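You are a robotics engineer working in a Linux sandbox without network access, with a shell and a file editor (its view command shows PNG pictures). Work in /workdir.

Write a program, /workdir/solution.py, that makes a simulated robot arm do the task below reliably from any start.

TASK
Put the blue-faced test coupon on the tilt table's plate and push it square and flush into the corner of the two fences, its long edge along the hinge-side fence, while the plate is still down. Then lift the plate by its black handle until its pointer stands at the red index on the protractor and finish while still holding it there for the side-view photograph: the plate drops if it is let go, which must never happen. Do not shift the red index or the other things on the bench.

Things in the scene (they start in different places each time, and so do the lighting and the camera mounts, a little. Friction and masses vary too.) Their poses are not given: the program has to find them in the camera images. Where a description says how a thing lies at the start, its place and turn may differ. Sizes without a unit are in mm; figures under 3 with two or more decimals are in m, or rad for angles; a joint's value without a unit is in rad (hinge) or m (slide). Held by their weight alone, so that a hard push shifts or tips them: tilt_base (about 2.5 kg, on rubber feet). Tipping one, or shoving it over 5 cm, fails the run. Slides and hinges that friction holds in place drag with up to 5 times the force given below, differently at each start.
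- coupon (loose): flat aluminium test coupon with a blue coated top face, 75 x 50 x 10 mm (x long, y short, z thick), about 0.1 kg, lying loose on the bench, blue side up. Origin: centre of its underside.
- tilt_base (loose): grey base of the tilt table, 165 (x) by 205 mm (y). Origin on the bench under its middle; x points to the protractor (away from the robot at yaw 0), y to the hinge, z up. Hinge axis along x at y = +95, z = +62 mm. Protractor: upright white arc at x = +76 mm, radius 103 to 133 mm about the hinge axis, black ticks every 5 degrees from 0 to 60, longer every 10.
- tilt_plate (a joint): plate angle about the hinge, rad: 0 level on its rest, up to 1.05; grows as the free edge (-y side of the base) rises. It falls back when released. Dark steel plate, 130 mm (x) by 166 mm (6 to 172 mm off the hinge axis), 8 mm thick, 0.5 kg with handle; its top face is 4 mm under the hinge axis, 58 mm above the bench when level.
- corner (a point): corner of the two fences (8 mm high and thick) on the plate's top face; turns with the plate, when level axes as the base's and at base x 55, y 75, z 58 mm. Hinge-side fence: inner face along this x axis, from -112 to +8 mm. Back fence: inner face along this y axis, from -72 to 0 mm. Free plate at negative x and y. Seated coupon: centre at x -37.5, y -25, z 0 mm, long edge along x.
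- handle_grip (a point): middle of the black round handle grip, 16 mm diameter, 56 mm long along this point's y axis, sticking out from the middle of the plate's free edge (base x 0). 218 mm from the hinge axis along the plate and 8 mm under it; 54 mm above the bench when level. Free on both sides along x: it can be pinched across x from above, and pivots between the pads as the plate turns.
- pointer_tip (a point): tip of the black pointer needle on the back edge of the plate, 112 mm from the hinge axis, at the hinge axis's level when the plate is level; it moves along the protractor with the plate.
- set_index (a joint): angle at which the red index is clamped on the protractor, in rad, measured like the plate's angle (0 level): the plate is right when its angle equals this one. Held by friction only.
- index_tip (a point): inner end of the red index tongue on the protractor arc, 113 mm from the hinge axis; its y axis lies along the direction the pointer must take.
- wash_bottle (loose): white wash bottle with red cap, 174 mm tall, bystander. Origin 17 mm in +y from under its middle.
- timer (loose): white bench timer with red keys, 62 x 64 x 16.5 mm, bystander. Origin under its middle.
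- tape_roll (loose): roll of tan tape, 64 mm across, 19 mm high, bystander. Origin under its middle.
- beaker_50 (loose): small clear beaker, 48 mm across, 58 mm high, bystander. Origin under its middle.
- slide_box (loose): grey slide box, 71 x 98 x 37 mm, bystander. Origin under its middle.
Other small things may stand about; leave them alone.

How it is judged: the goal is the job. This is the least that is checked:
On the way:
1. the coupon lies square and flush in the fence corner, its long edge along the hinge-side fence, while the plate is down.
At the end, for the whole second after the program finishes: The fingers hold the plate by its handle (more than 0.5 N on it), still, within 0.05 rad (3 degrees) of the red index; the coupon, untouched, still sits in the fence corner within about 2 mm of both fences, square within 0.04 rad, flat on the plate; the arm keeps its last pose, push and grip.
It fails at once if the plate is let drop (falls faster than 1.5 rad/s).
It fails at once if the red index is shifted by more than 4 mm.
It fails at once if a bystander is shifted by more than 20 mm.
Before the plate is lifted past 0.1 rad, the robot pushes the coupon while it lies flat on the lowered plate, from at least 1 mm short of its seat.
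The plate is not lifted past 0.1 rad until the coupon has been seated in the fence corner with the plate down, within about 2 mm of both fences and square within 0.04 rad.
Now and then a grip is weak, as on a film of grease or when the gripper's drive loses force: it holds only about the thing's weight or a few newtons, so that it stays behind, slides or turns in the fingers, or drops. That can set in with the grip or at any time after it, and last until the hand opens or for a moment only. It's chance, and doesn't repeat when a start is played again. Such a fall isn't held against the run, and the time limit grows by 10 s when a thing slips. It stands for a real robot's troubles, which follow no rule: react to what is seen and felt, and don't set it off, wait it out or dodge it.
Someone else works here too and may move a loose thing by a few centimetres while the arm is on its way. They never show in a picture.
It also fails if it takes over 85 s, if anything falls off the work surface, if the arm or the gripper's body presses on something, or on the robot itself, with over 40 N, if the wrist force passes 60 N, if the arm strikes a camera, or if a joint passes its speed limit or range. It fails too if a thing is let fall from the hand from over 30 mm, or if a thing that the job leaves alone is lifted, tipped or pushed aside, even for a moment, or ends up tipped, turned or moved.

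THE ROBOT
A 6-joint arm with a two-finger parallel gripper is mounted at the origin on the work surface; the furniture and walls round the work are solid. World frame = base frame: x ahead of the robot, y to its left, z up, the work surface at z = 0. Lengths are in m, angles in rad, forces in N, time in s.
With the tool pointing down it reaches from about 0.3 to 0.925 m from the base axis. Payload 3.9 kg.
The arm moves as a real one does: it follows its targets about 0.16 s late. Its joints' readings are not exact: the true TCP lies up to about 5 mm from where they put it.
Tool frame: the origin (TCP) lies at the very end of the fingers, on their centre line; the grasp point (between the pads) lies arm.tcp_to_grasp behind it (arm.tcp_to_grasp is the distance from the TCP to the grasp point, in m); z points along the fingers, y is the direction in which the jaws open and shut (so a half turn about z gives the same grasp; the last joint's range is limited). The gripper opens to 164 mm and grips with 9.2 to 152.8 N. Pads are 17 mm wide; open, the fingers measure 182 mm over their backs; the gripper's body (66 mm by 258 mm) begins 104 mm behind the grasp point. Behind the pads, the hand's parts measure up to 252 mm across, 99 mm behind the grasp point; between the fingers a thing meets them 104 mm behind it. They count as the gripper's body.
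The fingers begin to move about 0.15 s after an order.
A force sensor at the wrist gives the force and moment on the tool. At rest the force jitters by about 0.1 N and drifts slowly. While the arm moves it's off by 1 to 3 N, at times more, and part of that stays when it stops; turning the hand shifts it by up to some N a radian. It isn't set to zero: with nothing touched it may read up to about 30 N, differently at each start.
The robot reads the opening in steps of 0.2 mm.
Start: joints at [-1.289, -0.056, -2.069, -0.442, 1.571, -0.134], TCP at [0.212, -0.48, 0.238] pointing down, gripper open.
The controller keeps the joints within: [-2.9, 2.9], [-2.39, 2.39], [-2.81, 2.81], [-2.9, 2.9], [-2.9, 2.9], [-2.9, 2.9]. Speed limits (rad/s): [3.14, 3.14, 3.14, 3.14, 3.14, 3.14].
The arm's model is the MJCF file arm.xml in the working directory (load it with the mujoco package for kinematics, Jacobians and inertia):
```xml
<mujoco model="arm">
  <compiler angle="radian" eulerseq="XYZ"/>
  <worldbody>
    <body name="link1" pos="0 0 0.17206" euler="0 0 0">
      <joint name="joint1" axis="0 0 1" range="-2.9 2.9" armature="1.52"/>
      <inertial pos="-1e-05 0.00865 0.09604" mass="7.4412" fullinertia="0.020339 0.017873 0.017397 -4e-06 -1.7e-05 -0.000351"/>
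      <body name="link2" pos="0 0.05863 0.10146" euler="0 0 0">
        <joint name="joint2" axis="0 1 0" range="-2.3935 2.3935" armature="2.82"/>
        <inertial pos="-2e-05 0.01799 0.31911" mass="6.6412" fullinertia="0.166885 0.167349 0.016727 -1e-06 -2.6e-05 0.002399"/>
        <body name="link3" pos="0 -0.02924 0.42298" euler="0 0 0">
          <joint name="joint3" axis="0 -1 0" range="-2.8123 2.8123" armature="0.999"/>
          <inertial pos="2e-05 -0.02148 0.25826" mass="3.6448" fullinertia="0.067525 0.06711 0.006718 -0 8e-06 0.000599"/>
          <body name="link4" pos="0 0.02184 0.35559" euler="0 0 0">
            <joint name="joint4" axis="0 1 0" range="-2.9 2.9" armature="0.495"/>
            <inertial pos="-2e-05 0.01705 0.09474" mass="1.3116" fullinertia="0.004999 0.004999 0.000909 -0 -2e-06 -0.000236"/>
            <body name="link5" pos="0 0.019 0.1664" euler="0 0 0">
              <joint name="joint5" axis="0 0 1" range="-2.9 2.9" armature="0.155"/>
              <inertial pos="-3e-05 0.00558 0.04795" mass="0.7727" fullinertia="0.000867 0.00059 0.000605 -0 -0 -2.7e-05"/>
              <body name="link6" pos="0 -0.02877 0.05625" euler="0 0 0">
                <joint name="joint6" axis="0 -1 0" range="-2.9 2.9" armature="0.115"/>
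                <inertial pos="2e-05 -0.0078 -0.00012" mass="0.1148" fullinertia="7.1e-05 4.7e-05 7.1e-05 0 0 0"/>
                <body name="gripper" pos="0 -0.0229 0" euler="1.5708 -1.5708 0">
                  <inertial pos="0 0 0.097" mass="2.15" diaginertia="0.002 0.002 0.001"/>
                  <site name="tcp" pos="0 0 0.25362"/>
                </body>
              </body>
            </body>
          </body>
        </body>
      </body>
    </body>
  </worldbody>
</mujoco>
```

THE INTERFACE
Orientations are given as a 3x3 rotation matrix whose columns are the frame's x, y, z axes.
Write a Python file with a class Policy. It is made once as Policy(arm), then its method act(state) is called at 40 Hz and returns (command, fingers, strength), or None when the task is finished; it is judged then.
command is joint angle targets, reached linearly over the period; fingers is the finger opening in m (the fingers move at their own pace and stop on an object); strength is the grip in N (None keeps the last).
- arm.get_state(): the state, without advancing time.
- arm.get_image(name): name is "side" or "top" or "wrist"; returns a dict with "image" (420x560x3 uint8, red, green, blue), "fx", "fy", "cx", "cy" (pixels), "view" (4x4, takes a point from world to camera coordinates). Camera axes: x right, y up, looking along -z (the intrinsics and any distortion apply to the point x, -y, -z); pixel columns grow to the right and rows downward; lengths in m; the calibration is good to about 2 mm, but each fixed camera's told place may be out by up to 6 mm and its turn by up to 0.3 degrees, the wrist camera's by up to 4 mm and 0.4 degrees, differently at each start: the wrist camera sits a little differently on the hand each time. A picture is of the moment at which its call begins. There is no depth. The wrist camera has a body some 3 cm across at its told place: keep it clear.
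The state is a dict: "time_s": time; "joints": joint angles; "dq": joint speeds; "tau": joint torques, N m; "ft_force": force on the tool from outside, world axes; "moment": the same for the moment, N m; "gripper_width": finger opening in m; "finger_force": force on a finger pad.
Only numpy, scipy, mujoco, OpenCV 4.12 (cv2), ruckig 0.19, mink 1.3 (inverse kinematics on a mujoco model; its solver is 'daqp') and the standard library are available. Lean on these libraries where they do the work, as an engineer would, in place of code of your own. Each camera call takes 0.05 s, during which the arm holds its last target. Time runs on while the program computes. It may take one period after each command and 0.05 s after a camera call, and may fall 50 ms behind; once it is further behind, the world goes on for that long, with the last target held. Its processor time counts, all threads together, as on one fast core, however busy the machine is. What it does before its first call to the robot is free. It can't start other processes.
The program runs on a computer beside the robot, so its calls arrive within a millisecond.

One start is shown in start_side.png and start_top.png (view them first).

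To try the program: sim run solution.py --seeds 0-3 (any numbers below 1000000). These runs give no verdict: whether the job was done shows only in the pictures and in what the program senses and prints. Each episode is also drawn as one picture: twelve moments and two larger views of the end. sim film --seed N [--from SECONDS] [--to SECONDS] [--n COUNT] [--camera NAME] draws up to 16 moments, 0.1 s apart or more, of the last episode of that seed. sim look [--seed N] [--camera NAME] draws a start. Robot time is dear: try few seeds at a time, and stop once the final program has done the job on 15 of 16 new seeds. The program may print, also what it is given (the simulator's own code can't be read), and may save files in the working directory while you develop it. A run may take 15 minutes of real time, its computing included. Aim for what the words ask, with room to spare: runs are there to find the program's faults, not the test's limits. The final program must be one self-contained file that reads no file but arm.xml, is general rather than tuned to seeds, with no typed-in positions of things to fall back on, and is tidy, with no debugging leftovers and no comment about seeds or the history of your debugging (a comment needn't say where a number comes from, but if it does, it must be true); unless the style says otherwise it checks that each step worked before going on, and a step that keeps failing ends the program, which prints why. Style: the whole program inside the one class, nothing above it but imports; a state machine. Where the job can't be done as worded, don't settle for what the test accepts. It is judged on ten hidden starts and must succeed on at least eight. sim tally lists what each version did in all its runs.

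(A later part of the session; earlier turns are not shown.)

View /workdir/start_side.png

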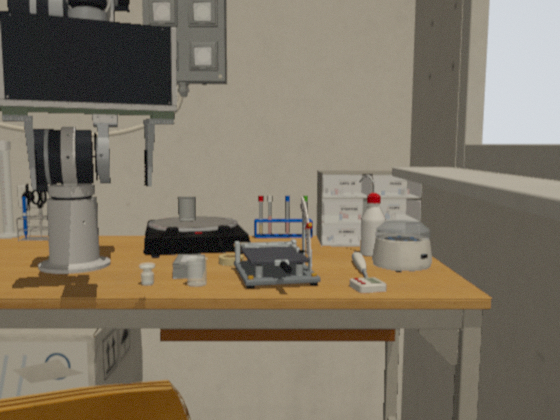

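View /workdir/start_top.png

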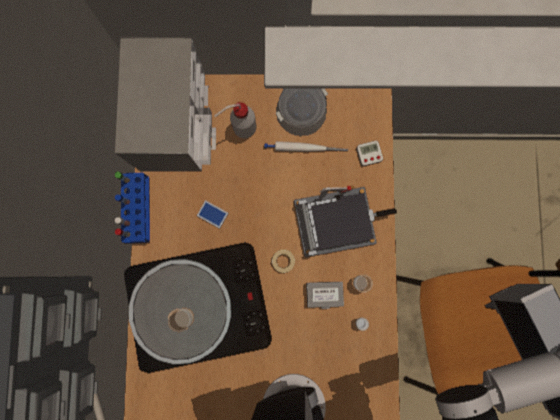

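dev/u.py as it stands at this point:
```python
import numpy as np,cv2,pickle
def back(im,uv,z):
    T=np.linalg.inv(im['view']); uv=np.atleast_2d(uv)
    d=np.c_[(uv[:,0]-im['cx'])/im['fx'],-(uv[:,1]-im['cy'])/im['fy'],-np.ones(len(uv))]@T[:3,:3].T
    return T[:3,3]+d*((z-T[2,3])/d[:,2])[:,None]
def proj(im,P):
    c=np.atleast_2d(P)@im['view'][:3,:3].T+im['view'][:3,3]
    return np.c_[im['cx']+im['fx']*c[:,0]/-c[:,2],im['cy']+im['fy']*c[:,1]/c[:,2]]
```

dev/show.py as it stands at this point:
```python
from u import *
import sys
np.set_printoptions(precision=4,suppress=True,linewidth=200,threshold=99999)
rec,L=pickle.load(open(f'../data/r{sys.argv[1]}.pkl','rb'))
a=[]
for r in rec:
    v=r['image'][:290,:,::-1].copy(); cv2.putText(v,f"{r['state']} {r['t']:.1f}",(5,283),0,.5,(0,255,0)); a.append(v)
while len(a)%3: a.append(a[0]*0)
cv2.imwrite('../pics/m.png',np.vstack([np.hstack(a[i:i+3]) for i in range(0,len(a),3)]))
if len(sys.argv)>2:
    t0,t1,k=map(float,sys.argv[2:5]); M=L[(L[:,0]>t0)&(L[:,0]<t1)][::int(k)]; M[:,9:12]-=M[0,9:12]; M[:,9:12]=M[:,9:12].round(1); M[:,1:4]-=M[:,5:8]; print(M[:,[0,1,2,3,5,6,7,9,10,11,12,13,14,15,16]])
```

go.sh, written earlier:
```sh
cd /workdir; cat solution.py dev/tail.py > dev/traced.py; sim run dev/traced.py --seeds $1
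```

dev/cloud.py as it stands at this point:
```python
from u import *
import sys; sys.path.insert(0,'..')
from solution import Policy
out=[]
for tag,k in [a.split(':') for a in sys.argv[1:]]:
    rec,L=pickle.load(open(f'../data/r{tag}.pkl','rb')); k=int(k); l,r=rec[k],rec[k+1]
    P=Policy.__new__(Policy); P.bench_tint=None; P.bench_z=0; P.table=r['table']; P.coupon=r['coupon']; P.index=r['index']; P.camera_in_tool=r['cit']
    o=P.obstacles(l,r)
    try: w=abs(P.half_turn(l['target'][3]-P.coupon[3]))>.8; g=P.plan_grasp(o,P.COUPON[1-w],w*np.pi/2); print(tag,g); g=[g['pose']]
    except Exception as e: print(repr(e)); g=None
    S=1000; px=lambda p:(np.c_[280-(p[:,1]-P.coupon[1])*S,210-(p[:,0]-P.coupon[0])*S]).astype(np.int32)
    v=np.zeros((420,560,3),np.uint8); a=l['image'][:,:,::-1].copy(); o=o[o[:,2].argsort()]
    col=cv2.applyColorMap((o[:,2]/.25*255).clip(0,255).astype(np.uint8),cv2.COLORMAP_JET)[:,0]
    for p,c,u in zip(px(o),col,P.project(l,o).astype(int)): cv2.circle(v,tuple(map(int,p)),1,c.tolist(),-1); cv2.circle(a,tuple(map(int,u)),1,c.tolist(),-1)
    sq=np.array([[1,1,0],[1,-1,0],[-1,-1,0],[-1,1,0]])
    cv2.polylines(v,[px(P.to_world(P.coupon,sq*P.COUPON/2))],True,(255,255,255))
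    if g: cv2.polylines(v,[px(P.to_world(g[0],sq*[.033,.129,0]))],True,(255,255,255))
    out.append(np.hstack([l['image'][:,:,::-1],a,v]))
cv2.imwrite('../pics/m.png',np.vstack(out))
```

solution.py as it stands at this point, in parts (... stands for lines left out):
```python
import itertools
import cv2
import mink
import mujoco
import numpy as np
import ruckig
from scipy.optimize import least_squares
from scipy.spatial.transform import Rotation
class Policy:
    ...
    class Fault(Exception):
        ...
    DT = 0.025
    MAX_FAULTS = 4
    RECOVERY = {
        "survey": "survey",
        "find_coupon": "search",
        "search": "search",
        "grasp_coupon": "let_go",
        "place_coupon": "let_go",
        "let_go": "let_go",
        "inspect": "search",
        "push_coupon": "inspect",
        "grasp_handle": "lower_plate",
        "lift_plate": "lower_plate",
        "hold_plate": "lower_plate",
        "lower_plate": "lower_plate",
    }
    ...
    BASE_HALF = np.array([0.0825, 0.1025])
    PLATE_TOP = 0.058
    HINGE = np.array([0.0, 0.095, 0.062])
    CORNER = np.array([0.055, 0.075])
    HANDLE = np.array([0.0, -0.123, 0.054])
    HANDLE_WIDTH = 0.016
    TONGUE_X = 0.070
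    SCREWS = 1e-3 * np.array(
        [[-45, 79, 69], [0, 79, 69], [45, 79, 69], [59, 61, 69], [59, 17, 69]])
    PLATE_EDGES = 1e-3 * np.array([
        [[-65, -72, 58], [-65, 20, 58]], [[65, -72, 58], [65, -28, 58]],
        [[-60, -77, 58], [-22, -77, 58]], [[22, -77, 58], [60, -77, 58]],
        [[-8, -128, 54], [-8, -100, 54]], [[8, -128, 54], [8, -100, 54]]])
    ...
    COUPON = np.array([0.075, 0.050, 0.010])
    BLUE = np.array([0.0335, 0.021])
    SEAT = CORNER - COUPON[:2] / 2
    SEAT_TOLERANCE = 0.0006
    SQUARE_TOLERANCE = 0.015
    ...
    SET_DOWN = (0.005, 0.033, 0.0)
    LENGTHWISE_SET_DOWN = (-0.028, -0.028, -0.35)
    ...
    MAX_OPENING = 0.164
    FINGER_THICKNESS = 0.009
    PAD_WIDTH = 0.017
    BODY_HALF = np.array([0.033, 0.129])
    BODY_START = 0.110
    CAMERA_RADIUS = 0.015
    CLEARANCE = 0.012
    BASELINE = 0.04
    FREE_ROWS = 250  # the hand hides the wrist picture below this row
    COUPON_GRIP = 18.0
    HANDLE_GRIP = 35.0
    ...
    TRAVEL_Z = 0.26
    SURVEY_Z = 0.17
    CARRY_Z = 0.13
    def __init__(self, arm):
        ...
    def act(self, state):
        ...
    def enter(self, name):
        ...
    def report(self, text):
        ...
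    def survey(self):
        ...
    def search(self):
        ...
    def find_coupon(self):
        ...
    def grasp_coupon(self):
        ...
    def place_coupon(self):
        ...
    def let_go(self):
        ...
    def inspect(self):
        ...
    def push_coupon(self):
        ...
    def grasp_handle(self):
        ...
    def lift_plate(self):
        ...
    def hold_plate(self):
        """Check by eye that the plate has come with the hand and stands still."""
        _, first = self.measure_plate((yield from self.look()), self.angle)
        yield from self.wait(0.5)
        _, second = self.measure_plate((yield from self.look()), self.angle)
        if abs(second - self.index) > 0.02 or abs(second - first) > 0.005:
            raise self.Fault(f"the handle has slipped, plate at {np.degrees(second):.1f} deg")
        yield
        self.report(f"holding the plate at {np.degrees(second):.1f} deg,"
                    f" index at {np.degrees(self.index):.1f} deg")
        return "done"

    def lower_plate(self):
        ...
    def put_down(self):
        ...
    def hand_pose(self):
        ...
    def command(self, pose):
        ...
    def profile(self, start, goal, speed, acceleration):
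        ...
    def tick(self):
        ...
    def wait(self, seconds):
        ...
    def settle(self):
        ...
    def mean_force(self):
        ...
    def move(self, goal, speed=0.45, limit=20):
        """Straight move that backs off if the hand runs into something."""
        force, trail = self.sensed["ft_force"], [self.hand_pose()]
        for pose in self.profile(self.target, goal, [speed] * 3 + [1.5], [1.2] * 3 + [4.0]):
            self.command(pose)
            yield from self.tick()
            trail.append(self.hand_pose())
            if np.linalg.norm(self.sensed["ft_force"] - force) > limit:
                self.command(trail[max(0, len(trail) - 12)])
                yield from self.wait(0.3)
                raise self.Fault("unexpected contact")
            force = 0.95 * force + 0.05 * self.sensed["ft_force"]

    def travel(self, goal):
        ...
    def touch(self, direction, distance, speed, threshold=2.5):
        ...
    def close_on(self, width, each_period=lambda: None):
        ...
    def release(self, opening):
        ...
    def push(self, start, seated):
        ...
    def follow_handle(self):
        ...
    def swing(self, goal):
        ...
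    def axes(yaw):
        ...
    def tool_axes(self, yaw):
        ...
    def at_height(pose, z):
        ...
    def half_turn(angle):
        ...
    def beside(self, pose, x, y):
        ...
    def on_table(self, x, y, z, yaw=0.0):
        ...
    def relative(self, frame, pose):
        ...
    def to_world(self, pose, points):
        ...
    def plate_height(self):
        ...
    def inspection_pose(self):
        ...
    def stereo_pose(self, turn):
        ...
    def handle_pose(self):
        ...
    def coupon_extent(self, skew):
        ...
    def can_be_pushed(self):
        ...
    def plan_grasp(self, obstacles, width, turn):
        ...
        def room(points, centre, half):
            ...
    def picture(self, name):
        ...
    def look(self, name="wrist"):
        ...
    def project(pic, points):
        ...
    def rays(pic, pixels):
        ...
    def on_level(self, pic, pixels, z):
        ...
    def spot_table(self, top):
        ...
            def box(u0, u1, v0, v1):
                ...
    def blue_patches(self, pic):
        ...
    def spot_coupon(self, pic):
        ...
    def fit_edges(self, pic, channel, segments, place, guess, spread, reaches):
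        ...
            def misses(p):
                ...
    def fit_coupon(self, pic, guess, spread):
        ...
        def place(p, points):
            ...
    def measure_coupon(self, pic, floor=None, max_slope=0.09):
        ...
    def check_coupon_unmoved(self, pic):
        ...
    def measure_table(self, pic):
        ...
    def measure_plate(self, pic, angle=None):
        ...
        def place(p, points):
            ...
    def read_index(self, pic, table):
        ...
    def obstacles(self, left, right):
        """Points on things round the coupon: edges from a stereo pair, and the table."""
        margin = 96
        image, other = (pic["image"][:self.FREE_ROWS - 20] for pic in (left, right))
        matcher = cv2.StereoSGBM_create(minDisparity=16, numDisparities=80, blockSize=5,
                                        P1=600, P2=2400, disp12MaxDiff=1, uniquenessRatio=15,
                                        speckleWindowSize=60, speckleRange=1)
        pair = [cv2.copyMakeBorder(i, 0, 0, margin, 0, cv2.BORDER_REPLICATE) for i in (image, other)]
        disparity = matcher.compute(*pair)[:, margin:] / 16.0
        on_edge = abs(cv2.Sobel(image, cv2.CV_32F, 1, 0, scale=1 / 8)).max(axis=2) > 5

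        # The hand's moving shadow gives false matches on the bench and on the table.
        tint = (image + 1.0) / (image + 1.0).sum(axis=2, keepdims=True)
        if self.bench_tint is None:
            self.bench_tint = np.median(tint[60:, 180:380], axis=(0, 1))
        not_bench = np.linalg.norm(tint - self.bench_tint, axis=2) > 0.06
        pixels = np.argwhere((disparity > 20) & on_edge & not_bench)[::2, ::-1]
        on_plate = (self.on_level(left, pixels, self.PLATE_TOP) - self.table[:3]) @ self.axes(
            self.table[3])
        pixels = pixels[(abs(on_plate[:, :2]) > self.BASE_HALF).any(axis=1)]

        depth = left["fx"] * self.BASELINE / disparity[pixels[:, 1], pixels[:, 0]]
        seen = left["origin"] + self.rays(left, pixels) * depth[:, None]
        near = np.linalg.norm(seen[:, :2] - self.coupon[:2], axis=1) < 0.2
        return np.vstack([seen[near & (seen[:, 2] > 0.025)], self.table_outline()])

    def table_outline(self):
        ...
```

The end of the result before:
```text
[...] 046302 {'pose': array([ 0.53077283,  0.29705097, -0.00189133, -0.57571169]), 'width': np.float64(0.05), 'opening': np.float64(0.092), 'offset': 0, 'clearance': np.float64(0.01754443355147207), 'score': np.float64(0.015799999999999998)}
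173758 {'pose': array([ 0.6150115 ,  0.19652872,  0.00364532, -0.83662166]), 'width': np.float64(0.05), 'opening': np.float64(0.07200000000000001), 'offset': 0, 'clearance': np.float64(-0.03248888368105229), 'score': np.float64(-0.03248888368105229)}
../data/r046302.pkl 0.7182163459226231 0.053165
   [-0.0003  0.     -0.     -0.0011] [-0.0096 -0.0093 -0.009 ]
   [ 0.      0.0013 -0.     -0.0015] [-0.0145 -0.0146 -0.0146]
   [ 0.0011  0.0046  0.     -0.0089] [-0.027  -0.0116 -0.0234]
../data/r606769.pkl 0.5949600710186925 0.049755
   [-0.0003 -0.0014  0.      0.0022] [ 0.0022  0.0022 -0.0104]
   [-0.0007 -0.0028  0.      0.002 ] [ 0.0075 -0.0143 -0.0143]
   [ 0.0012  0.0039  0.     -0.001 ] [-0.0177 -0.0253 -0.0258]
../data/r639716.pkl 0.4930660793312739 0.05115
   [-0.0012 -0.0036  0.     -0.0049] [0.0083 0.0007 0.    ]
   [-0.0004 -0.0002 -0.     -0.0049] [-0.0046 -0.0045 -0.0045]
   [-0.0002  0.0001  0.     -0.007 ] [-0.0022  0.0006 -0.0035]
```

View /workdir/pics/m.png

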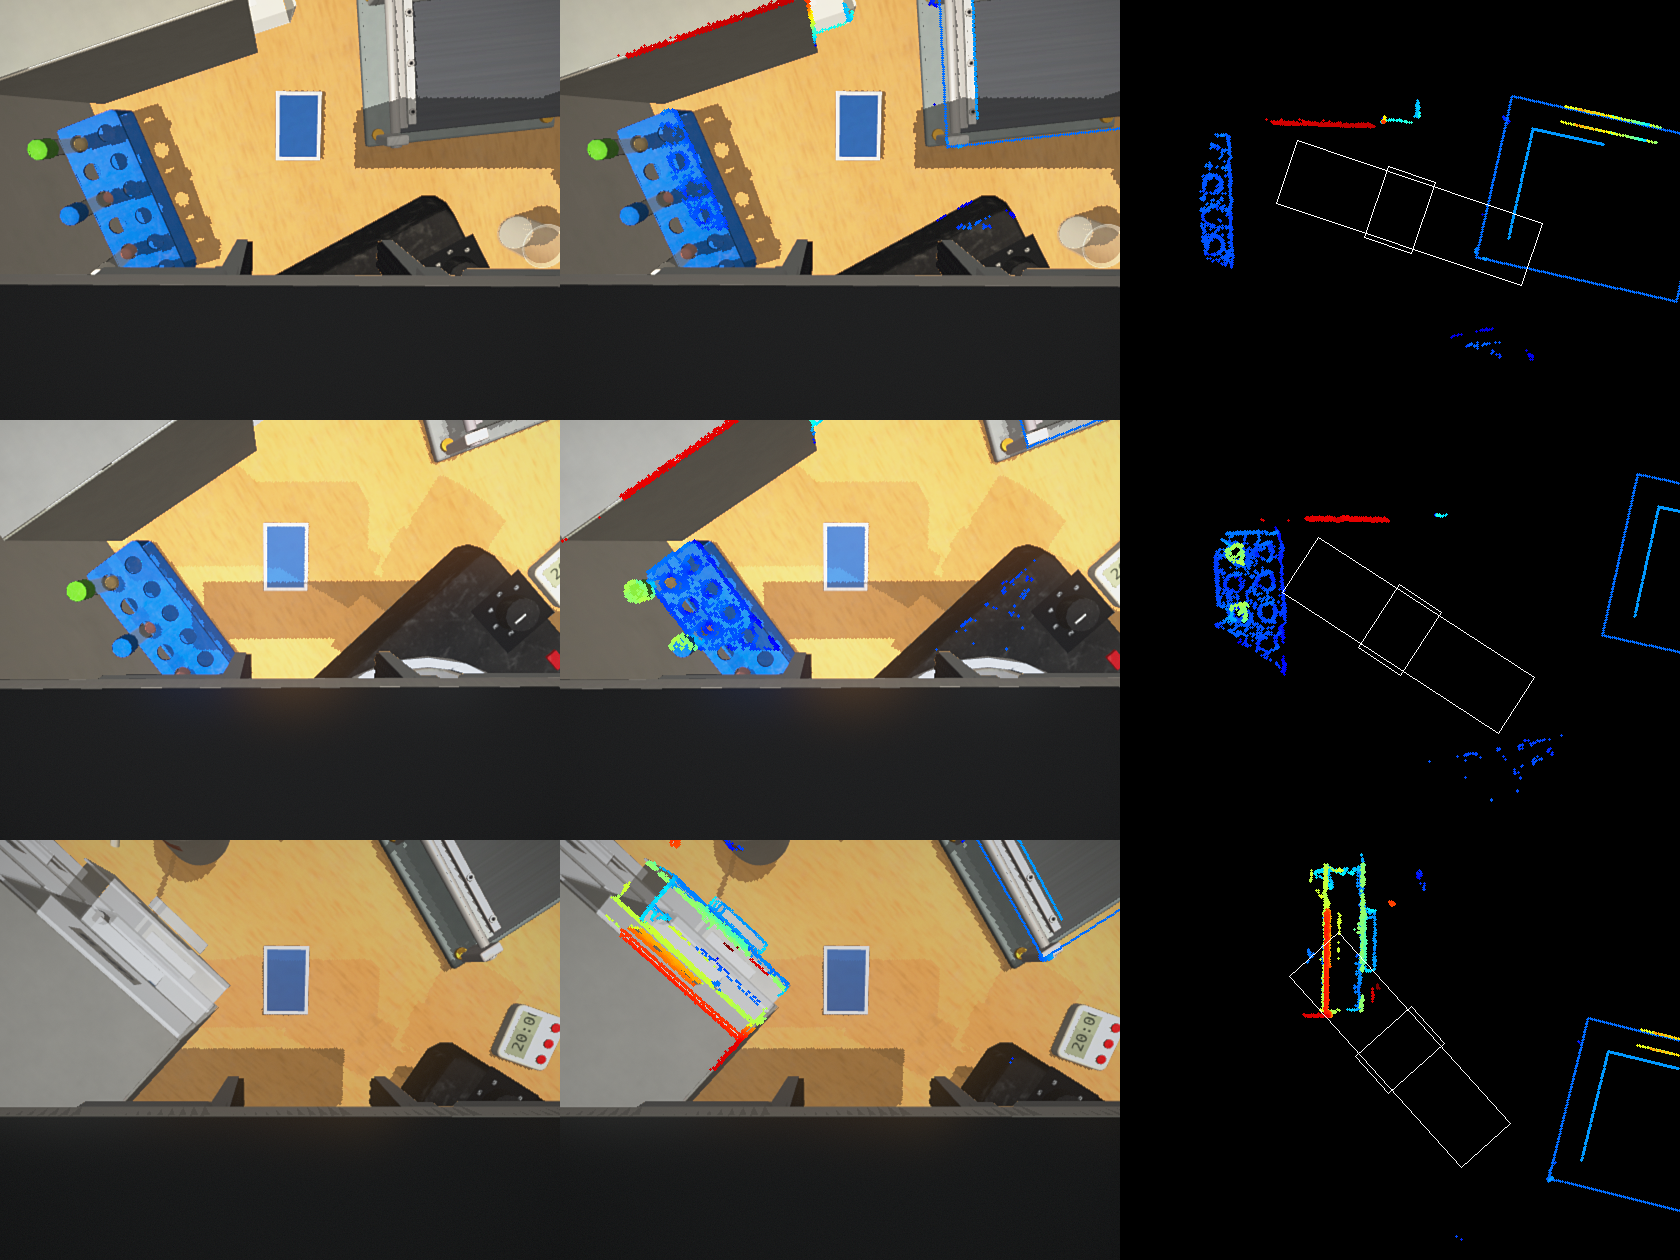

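```bash
cd /workdir; python - <<'E'
s=open('solution.py').read()
def rep(a,b):
    global s
    assert s.count(a)==1,a; s=s.replace(a,b)
rep("""        return np.vstack([seen[near & (seen[:, 2] > 0.025)], self.table_outline()])""",
"""        standing = (seen[:, 2] > 0.025) & (seen[:, 2] < self.TRAVEL_Z - 0.015)
        return np.vstack([seen[near & standing], self.table_outline()])""")
rep("""        _, second = self.measure_plate((yield from self.look()), self.angle)
        if abs(second - self.index) > 0.02 or abs(second - first) > 0.005:""","""        _, second = self.measure_plate((yield from self.look()), self.angle)
        if abs(second - self.index) > 0.025 or abs(second - first) > 0.006:""")
rep("""        _, first = self.measure_plate(""","""        yield from self.wait(0.3)
        _, first = self.measure_plate(""")
open('solution.py','w').write(s)
E
cd dev; sh go.sh 15; sh go.sh 9-11
```

```text
seed 15: stopped at 85.00 s: out of time (85.0 s, 2.0 s of it while the program computed)
  peaks (forces smoothed over 0.04 s; joint_speed as a share of its limit): {'wrist_N': 10.73, 'joint_speed': 0.52}
  printed:
    tag 173758
      6.1 s  index at 32.5 deg
       6.1 -> find_coupon
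       fit find_coupon [ 0.6146  0.1968  0.0027 -0.8408  0.0201  0.0421] 1.0
       grasp 3 0.05 [0. 0. 0. 0.] [ 0.615  0.197  0.    -0.841] -0.032 3233 shift [0.0011 0.0023 0.    ]
       fit find_coupon [ 0.6158  0.1955  0.0063 -0.8374  0.0351  0.0451] 1.0
       grasp 5 0.075 [ 0.     0.03   0.    -1.571] [0.636 0.173 0.    0.733] 0.012 2332 shift [0.0011 0.0023 0.    ]
       11.9 -> grasp_coupon
       fit grasp_coupon [ 0.615   0.1948  0.0051 -0.8376  0.0012 -0.0009] 1.0
       touch [ 0  0 -1] (0.0049, 0.0031)
       17.9 -> place_coupon
     19.3 s  place_coupon: the fence screws are not in view
       19.3 -> let_go
       touch [ 0  0 -1] (0.023, 0.0621)
       24.7 -> find_coupon
       fit find_coupon [ 0.4872 -0.0297  0.0614  1.3298 -0.0342  0.0058] 1.0
       fit find_coupon [ 0.4882 -0.0311  0.0622  1.3288  0.0544  0.0119] 1.0
       grasp 10 0.05 [0. 0. 0. 0.] [ 0.488 -0.031  0.061  1.329] -0.008 2450 shift [0.0011 0.0023 0.    ]
       fit find_coupon [ 4.8760e-01 -3.0500e-02  6.1900e-02  1.3288e+00 -5.5400e-02 -1.2000e-03] 1.0
       grasp 12 0.075 [ 0.01  -0.     0.    -1.571] [ 0.478 -0.028  0.061 -0.242] 0.009 1151 shift [0.0011 0.0023 0.    ]
       31.8 -> grasp_coupon
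       fit grasp_coupon [ 0.4866 -0.0308  0.0632  1.3302 -0.0039 -0.0103] 1.0
       touch [ 0  0 -1] (0.0148, 0.0663)
       38.6 -> place_coupon
       touch [ 0  0 -1] (0.0012, 0.0679)
       42.1 -> inspect
       fit inspect [ 0.5062 -0.0917  0.0618 -0.5971  0.0074  0.0093] 1.0
       fit inspect [ 0.5064 -0.0916  0.0629 -0.5952  0.     -0.    ] 1.0
     44.2 s  coupon 46.1 mm from the back fence, 78.7 mm from the hinge-side fence, -0.351 rad off square
       44.2 -> push_coupon
       touch [ 0  0 -1] (0.0031, 0.061)
       touch [0.2 1.  0. ] (0.0029, 0.064)
       touch [ 1.  -0.2  0. ] (0.002, 0.064)
       56.0 -> inspect
       fit inspect [ 0.5701 -0.0276  0.0627 -0.2444 -0.0078 -0.0121] 1.0
       fit inspect [ 0.57   -0.0275  0.0628 -0.2443 -0.     -0.    ] 1.0
     57.2 s  coupon -0.2 mm from the back fence, 1.1 mm from the hinge-side fence, -0.000 rad off square
       57.2 -> push_coupon
       touch [0.2 1.  0. ] (0.0036, 0.064)
       60.9 -> inspect
     62.2 s  inspect: the fence screws are not in view
       62.2 -> search
       65.0 -> find_coupon
       fit find_coupon [ 0.5703 -0.0245  0.0615 -0.2453  0.0301  0.0218] 1.0
       68.8 -> inspect
     69.2 s  inspect: the fence screws are not in view
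       69.2 -> search
       72.0 -> find_coupon
       fit find_coupon [ 0.5705 -0.0246  0.0621 -0.2435  0.0241 -0.0032] 1.0
       grasp 23 0.05 [0. 0. 0. 0.] [ 0.57  -0.025  0.061 -0.243] -0.007 1064 shift [0.0011 0.0023 0.    ]
       fit find_coupon [ 0.5718 -0.0252  0.0625 -0.2413  0.0257 -0.0048] 1.0
       grasp 25 0.075 [-0.01   0.     0.    -1.571] [ 0.574 -0.016  0.061  1.329] -0.025 1947 shift [0.0011 0.0023 0.    ]
     78.0 s  find_coupon: there is no room for the hand round the coupon
       78.0 -> search
       80.5 -> find_coupon
       fit find_coupon [ 0.5702 -0.0246  0.0614 -0.2474  0.0196  0.0236] 1.0
       84.3 -> inspect
     84.7 s  inspect: the fence screws are not in view
       84.7 -> search
seed 15 drawn, picture: /workdir/pics/film_7_15.png
1 run
seed 9: ran (54.15 s, 2.92 s of it while the program computed)
  peaks (forces smoothed over 0.04 s; joint_speed as a share of its limit): {'wrist_N': 14.31, 'joint_speed': 0.68}; upsets: ['coupon was moved 22 mm at 13.8 s']
  printed:
    tag 320150
      6.4 s  index at 23.5 deg
       6.4 -> find_coupon
       fit find_coupon [ 5.7560e-01  2.4480e-01  1.9000e-03 -1.1618e+00  9.6000e-03 -6.0000e-04] 1.0
       grasp 3 0.05 [0.   0.04 0.   0.  ] [ 0.539  0.229  0.    -1.162] -0.016 2089 shift [-0.0004 -0.0036  0.    ]
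       fit find_coupon [ 0.578   0.2446  0.0029 -1.1638 -0.0107 -0.0074] 1.0
       grasp 5 0.075 [ 0.    -0.03   0.    -1.571] [0.566 0.272 0.    0.407] 0.019 2140 shift [-0.0004 -0.0036  0.    ]
       12.5 -> grasp_coupon
       fit grasp_coupon [ 0.578   0.2446  0.     -1.1638  0.      0.    ] 0.0
     14.7 s  grasp_coupon: the coupon has moved
       14.7 -> let_go
       15.8 -> find_coupon
       fit find_coupon [ 0.5562  0.2342  0.0012 -1.1646  0.0042  0.0044] 1.0
       fit find_coupon [ 5.5610e-01  2.3380e-01 -1.0000e-04 -1.1588e+00 -2.2500e-02  6.9000e-03] 1.0
       grasp 9 0.05 [-0.    0.04  0.    0.  ] [ 0.519  0.218  0.    -1.159] 0.002 2286 shift [-0.0004 -0.0036  0.    ]
       fit find_coupon [ 0.5595  0.2338  0.0031 -1.1648  0.0484 -0.0449] 1.0
       grasp 11 0.075 [ 0.     0.     0.    -1.571] [0.56  0.234 0.    0.406] 0.057 1408 shift [-0.0004 -0.0036  0.    ]
       21.7 -> grasp_coupon
       fit grasp_coupon [ 0.5613  0.2352  0.0032 -1.1628  0.0136 -0.0037] 0.93
       touch [ 0  0 -1] (0.0049, 0.0031)
       27.4 -> place_coupon
     29.5 s  place_coupon: the fence screws are not in view
       29.5 -> let_go
       touch [ 0  0 -1] (0.0233, 0.0617)
       35.0 -> find_coupon
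       fit find_coupon [ 0.4454 -0.1195  0.0597 -1.4471  0.0421 -0.0108] 1.0
       fit find_coupon [ 0.4452 -0.1191  0.0606 -1.4467  0.0068 -0.0124] 1.0
       grasp 16 0.05 [0.    0.015 0.    0.   ] [ 0.43  -0.121  0.061 -1.447] 0.02 2452 shift [-0.0004 -0.0036  0.    ]
       38.5 -> grasp_coupon
       fit grasp_coupon [ 0.4444 -0.119   0.0611 -1.4468  0.0083 -0.0125] 1.0
       touch [ 0  0 -1] (0.0196, 0.0616)
     46.0 s  grasp_coupon: the fingers closed to 0 mm, not 50
       46.0 -> let_go
       47.3 -> find_coupon
     48.1 s  find_coupon: the coupon's blue face is not in view
       48.1 -> search
     50.0 s  search: the coupon's blue face is not in view
       50.0 -> search
     50.5 s  search: the coupon's blue face is not in view
       50.5 -> search
     51.1 s  search: the coupon's blue face is not in view
       51.1 -> search
     51.6 s  search: the coupon's blue face is not in view
       51.6 -> search
     52.2 s  search: the coupon's blue face is not in view
     52.2 s  giving up, search keeps failing
seed 10: ran (47.13 s, 0.53 s of it while the program computed)
  peaks (forces smoothed over 0.04 s; joint_speed as a share of its limit): {'wrist_N': 14.89, 'joint_speed': 0.55}
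  printed:
    tag 508950
      6.2 s  index at 31.6 deg
       6.2 -> find_coupon
       fit find_coupon [ 0.6024  0.1703 -0.0038 -0.8245  0.0493  0.0199] 1.0
       grasp 3 0.05 [-0.    0.04  0.    0.  ] [ 0.573  0.143  0.    -0.824] -0.008 3466 shift [0.0024 0.0014 0.    ]
       fit find_coupon [ 0.6043  0.1697 -0.0026 -0.8201  0.0998 -0.026 ] 1.0
       grasp 5 0.075 [ 0.     0.     0.    -1.571] [0.604 0.17  0.    0.751] 0.029 2037 shift [0.0024 0.0014 0.    ]
       11.9 -> grasp_coupon
       fit grasp_coupon [ 6.012e-01  1.679e-01 -3.000e-04 -8.197e-01  7.100e-03 -7.900e-03] 1.0
       touch [ 0  0 -1] (0.005, 0.003)
       17.6 -> place_coupon
       touch [ 0  0 -1] (0.0067, 0.0623)
       23.1 -> inspect
       fit inspect [ 0.5137 -0.1162  0.0566 -0.5363  0.0014 -0.0114] 1.0
       fit inspect [ 0.5139 -0.1156  0.0589 -0.5393  0.     -0.    ] 0.99
     25.2 s  coupon 46.8 mm from the back fence, 80.8 mm from the hinge-side fence, -0.355 rad off square
       25.2 -> push_coupon
       touch [ 0  0 -1] (0.0029, 0.0611)
       touch [0.2 1.  0. ] (0.0031, 0.0641)
       touch [ 1.  -0.2  0. ] (0.0023, 0.0641)
       37.3 -> inspect
       fit inspect [ 0.5748 -0.0445  0.0579 -0.185   0.0758 -0.0069] 1.0
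       fit inspect [ 0.5746 -0.0452  0.0588 -0.1849  0.      0.    ] 1.0
     38.5 s  coupon 0.0 mm from the back fence, 0.4 mm from the hinge-side fence, -0.001 rad off square
       38.5 -> grasp_handle
       fit grasp_handle [ 5.504e-01 -9.120e-02 -4.000e-04 -1.862e-01 -0.000e+00] 0.99
       42.5 -> lift_plate
       44.8 -> hold_plate
       fit hold_plate [ 5.498e-01 -9.440e-02 -4.000e-04 -1.837e-01  5.583e-01] 0.85
       fit hold_plate [ 5.498e-01 -9.440e-02 -4.000e-04 -1.836e-01  5.586e-01] 0.85
     45.8 s  holding the plate at 32.0 deg, index at 31.6 deg
seed 11: ran (39.57 s, 0.49 s of it while the program computed)
  peaks (forces smoothed over 0.04 s; joint_speed as a share of its limit): {'wrist_N': 14.29, 'joint_speed': 0.65}
  printed:
    tag 131883
      6.1 s  index at 41.8 deg
       6.1 -> find_coupon
       fit find_coupon [ 0.5168  0.3035 -0.0055 -1.4956 -0.0091  0.0279] 1.0
       grasp 3 0.05 [0.   0.02 0.   0.  ] [ 0.497  0.302  0.    -1.496] 0.02 2881 shift [ 0.0035 -0.0039  0.    ]
       9.3 -> grasp_coupon
       fit grasp_coupon [ 5.183e-01  3.010e-01 -3.000e-04 -1.492e+00  1.150e-02 -5.200e-03] 1.0
       touch [ 0  0 -1] (0.0047, 0.0033)
       15.2 -> place_coupon
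       touch [ 0  0 -1] (0.0006, 0.0687)
       19.0 -> inspect
       fit inspect [ 0.5686  0.1299  0.0581 -0.2476  0.0096 -0.007 ] 1.0
       fit inspect [ 0.5686  0.1299  0.0593 -0.2477  0.     -0.    ] 1.0
     20.4 s  coupon 8.5 mm from the back fence, 17.4 mm from the hinge-side fence, 0.000 rad off square
       20.4 -> push_coupon
       touch [ 0  0 -1] (0.0031, 0.0612)
       touch [0.2 1.  0. ] (0.0031, 0.0642)
       touch [ 1.  -0.2  0. ] (0.0026, 0.0642)
       29.1 -> inspect
       fit inspect [ 0.5811  0.144   0.0583 -0.2481 -0.0106 -0.0125] 1.0
       fit inspect [ 0.581   0.1442  0.0592 -0.248   0.      0.    ] 1.0
     30.3 s  coupon -0.0 mm from the back fence, 0.5 mm from the hinge-side fence, -0.000 rad off square
       30.3 -> grasp_handle
       fit grasp_handle [ 0.5541  0.0994  0.0011 -0.2482 -0.    ] 0.87
       34.3 -> lift_plate
       37.2 -> hold_plate
       fit hold_plate [ 0.5536  0.0999  0.0011 -0.2547  0.7192] 0.92
       fit hold_plate [ 0.5536  0.1     0.0011 -0.2547  0.7183] 0.92
     38.2 s  holding the plate at 41.2 deg, index at 41.8 deg
seed 9 drawn, picture: /workdir/pics/film_10_9.png
seed 10 drawn, picture: /workdir/pics/film_10_10.png
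seed 11 drawn, picture: /workdir/pics/film_10_11.png
3 run
```

```bash
cd /workdir/dev; python - <<'E'
from u import *
a=[]
for tag,ts in (('173758',(19.2,38.6+1,57.2,62.2)),('320150',(29.5,35.5,41,48)),('508950',(38.5,)),('131883',(16,20.3,38))):
    rec,L=pickle.load(open(f'../data/r{tag}.pkl','rb'))
    for t in ts:
        k=np.argmin([abs(r['t']-t) for r in rec]); r=rec[k]; v=r['image'][:290,:,::-1].copy(); cv2.putText(v,f"{tag} {k} {r['state']} {r['t']:.1f}",(5,283),0,.5,(0,255,0)); a.append(v)
cv2.imwrite('../pics/m2.png',np.vstack([np.hstack(a[i:i+3]) for i in range(0,len(a),3)]))
E
python show.py 131883 14 19 4; cd ..; sim film --seed 9 --from 43 --to 47 --n 8 --camera wrist
```

View /workdir/pics/m2.png

View /workdir/pics/film_10_9.png

```text
[[14.0167  0.0004  0.0002  0.0003  0.4965  0.3018  0.0045  0.      0.      0.      0.0589  0.0395  0.      0.      0.    ]
 [14.1167  0.0003  0.0002  0.0002  0.4966  0.3019  0.0046 -0.4    -0.1    -0.6     0.0498 17.9981  0.      0.      0.    ]
 [14.2167  0.0002  0.0002  0.0002  0.4966  0.3018  0.0046 -0.4    -0.2    -1.2     0.0498 17.997   0.      0.      0.    ]
 [14.3167  0.0002  0.0001  0.0002  0.4967  0.3019  0.0046 -0.3    -0.     -1.3     0.0498 17.9968  0.      0.      0.    ]
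 [14.4167  0.0001  0.0001  0.0015  0.4968  0.3019  0.0047 -0.5    -0.2    -1.5     0.0498 17.9964  0.      0.      0.    ]
 [14.5167  0.0002  0.0001  0.0105  0.4967  0.3019  0.0052 -0.3    -0.4    -2.2     0.0498 17.9966  0.      0.      0.    ]
 [14.6167  0.0005  0.0003  0.0275  0.4964  0.3017  0.0096  0.1     0.1    -3.5     0.0498 17.9967  0.      0.      0.    ]
 [14.7167  0.0005  0.0003  0.0441  0.4964  0.3017  0.0226 -0.7     1.6    -4.      0.0498 17.9968  0.      0.      0.    ]
 [14.8167  0.      0.0001  0.0514  0.4968  0.302   0.0452  0.3     1.4    -2.8     0.0498 17.9967  0.      0.      0.    ]
 [14.9167 -0.0007 -0.0002  0.0452  0.4976  0.3023  0.0731  0.8    -0.1    -0.6     0.0499  7.7013  0.      0.      0.    ]
 [15.0167 -0.0011 -0.0005  0.0289  0.498   0.3025  0.0995  0.4    -0.2     1.1     0.0487 18.0008  0.      0.      0.    ]
 [15.1167 -0.0012 -0.0005  0.0121  0.498   0.3025  0.1179 -0.2     0.1     2.      0.0487 17.9995  0.      0.      0.    ]
 [15.2167 -0.0008 -0.0005  0.0034  0.4976  0.3023  0.1266 -0.9    -0.1     0.      0.0487 17.9995  0.      0.      0.    ]
 [15.3167 -0.     -0.0032  0.0012  0.4969  0.302   0.1288 -0.3     0.2    -0.6     0.0487 18.0001  0.      0.      0.    ]
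 [15.4167 -0.0001 -0.01    0.0002  0.4971  0.3008  0.1298 -0.6     0.6    -1.5     0.0487 17.9999  0.      0.      0.    ]
 [15.5167 -0.0003 -0.0187 -0.0003  0.4974  0.2963  0.1303 -0.9     1.3    -1.7     0.0487 17.9983  0.      0.      0.    ]
 [15.6167 -0.0001 -0.0271 -0.0002  0.4973  0.2869  0.1302 -0.      1.5    -0.8     0.0487 17.9946  0.      0.      0.    ]
 [15.7167 -0.0001 -0.0326 -0.0003  0.4976  0.2729  0.1303 -0.3     0.1    -0.1     0.0487 17.9885  0.      0.      0.    ]
 [15.8167 -0.0002 -0.0346 -0.0003  0.4979  0.2555  0.1303 -0.      0.     -1.      0.0487 17.9849  0.      0.      0.    ]
 [15.9167 -0.0003 -0.0353 -0.0003  0.4981  0.2366  0.1303  0.3    -1.5    -1.4     0.0487 17.9833  0.      0.      0.    ]
 [16.0167 -0.0004 -0.0354 -0.0003  0.4984  0.2173  0.1303  2.5    -0.4    -0.1     0.0487 17.9829  0.      0.      0.    ]
 [16.1167 -0.0004 -0.0338 -0.0003  0.4986  0.1978  0.1303  1.5    -0.1    -2.      0.0487 17.9825  0.      0.      0.    ]
 [16.2167 -0.0004 -0.0282 -0.0003  0.4987  0.1791  0.1303  0.8    -0.9    -1.3     0.0487 17.9848  0.      0.      0.    ]
 [16.3167 -0.0004 -0.0201 -0.0003  0.4989  0.1629  0.1303  1.     -1.1    -0.4     0.0487 17.9895  0.      0.      0.    ]
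 [16.4167 -0.0005 -0.0113 -0.0003  0.4989  0.1511  0.1303  0.2     0.1    -0.9     0.0487 17.995   0.      0.      0.    ]
 [16.5167 -0.0004 -0.0045 -0.0003  0.4989  0.144   0.1303  1.2    -1.3    -0.5     0.0487 17.9978  0.      0.      0.    ]
 [16.6167 -0.0004 -0.0015 -0.0003  0.4989  0.141   0.1303  0.8     0.2    -1.4     0.0487 17.9989  0.      0.      0.    ]
 [16.7167 -0.0003 -0.0006 -0.0002  0.4987  0.1401  0.1302  0.8    -0.1    -0.8     0.0487 17.9993  0.      0.      0.    ]
 [16.8667  0.0013 -0.0004 -0.0008  0.4985  0.1397  0.1301  0.9     0.     -0.7     0.0487 17.9995  0.      0.      0.    ]
 [16.9667  0.0105 -0.0014 -0.0055  0.4988  0.1395  0.1299  0.6     0.1     0.3     0.0487 17.9995  0.      0.      0.    ]
 [17.0667  0.0251 -0.0031 -0.0123  0.5029  0.1389  0.1273 -1.3    -0.4    -0.9     0.0487 17.9994  0.      0.      0.    ]
 [17.1667  0.0327 -0.0042 -0.0167  0.5155  0.1375  0.1215  0.6    -1.2    -0.1     0.0487 17.9996  0.      0.      0.    ]
 [17.2667  0.0286 -0.0037 -0.0147  0.5328  0.1353  0.1128  0.9    -0.7    -1.5     0.0487 17.9996  0.      0.      0.    ]
 [17.3667  0.0158 -0.0019 -0.0078  0.549   0.1331  0.1042  2.1     0.2    -1.7     0.0487 17.9993  0.      0.      0.    ]
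 [17.4667  0.0062 -0.0006 -0.0027  0.5586  0.1318  0.0988  2.     -1.1    -2.      0.0487 17.9994  0.      0.      0.    ]
 [17.5667  0.0022 -0.0001 -0.0051  0.5627  0.1313  0.0969  2.1    -0.3    -1.      0.0487 17.9996  0.      0.      0.    ]
 [17.6667  0.0004 -0.0001 -0.0127  0.5645  0.1313  0.0949  1.     -0.7    -1.      0.0487 17.9999  0.      0.      0.    ]
 [17.7667 -0.0012 -0.0002 -0.0167  0.566   0.1315  0.0896  2.2    -0.6     0.9     0.0487 17.9995  0.      0.      0.    ]
 [17.8667 -0.0007 -0.0001 -0.0111  0.5655  0.1314  0.0805  1.3    -1.2    -0.4     0.0487 17.9994  0.      0.      0.    ]
 [17.9667 -0.     -0.     -0.004   0.5649  0.1312  0.0733  0.7    -0.3    -2.1     0.0487 17.9994  0.      0.      0.    ]
 [18.0667 -0.0002 -0.     -0.0013  0.565   0.1313  0.0706  1.1    -0.4     0.1     0.0488 17.9999  0.      0.      0.    ]
 [18.1667 -0.0004 -0.0001 -0.0007  0.5652  0.1313  0.07    0.8    -0.3     1.2     0.0488 17.9997  0.      0.      0.    ]
 [18.2667 -0.0003 -0.0001 -0.0005  0.5652  0.1313  0.0698  1.3    -0.2     1.1     0.0488 17.9995  0.      0.      0.    ]
 [18.3667 -0.0003 -0.0001 -0.0005  0.5652  0.1313  0.0697  1.2     0.2     1.      0.0488 18.0003  0.      0.      0.    ]
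 [18.4667 -0.0003 -0.0001 -0.0009  0.5651  0.1313  0.0696  1.3     0.2     1.4     0.0488 18.0008  0.      0.      0.    ]
 [18.5667 -0.0002 -0.     -0.001   0.565   0.1313  0.0692  1.      0.3     1.7     0.0488 18.0004  0.      0.      0.    ]
 [18.6667 -0.0002 -0.      0.0003  0.565   0.1313  0.0687  0.1    -0.1     4.5     0.0488 18.0044  0.      0.      0.    ]
 [18.7667 -0.0004 -0.      0.0003  0.5652  0.1313  0.0687  0.     -0.6     5.3     0.0488 18.007   0.      0.      0.    ]
 [18.8667 -0.0004 -0.0001  0.0003  0.5652  0.1313  0.0687  0.4    -0.2     5.4     0.0488 18.0076  0.      0.      0.    ]
 [18.9667 -0.     -0.      0.0006  0.5649  0.1312  0.0684  0.9     0.1     0.1     0.0521  0.      0.      0.      0.    ]]
picture: /workdir/pics/part_2_9.png
```

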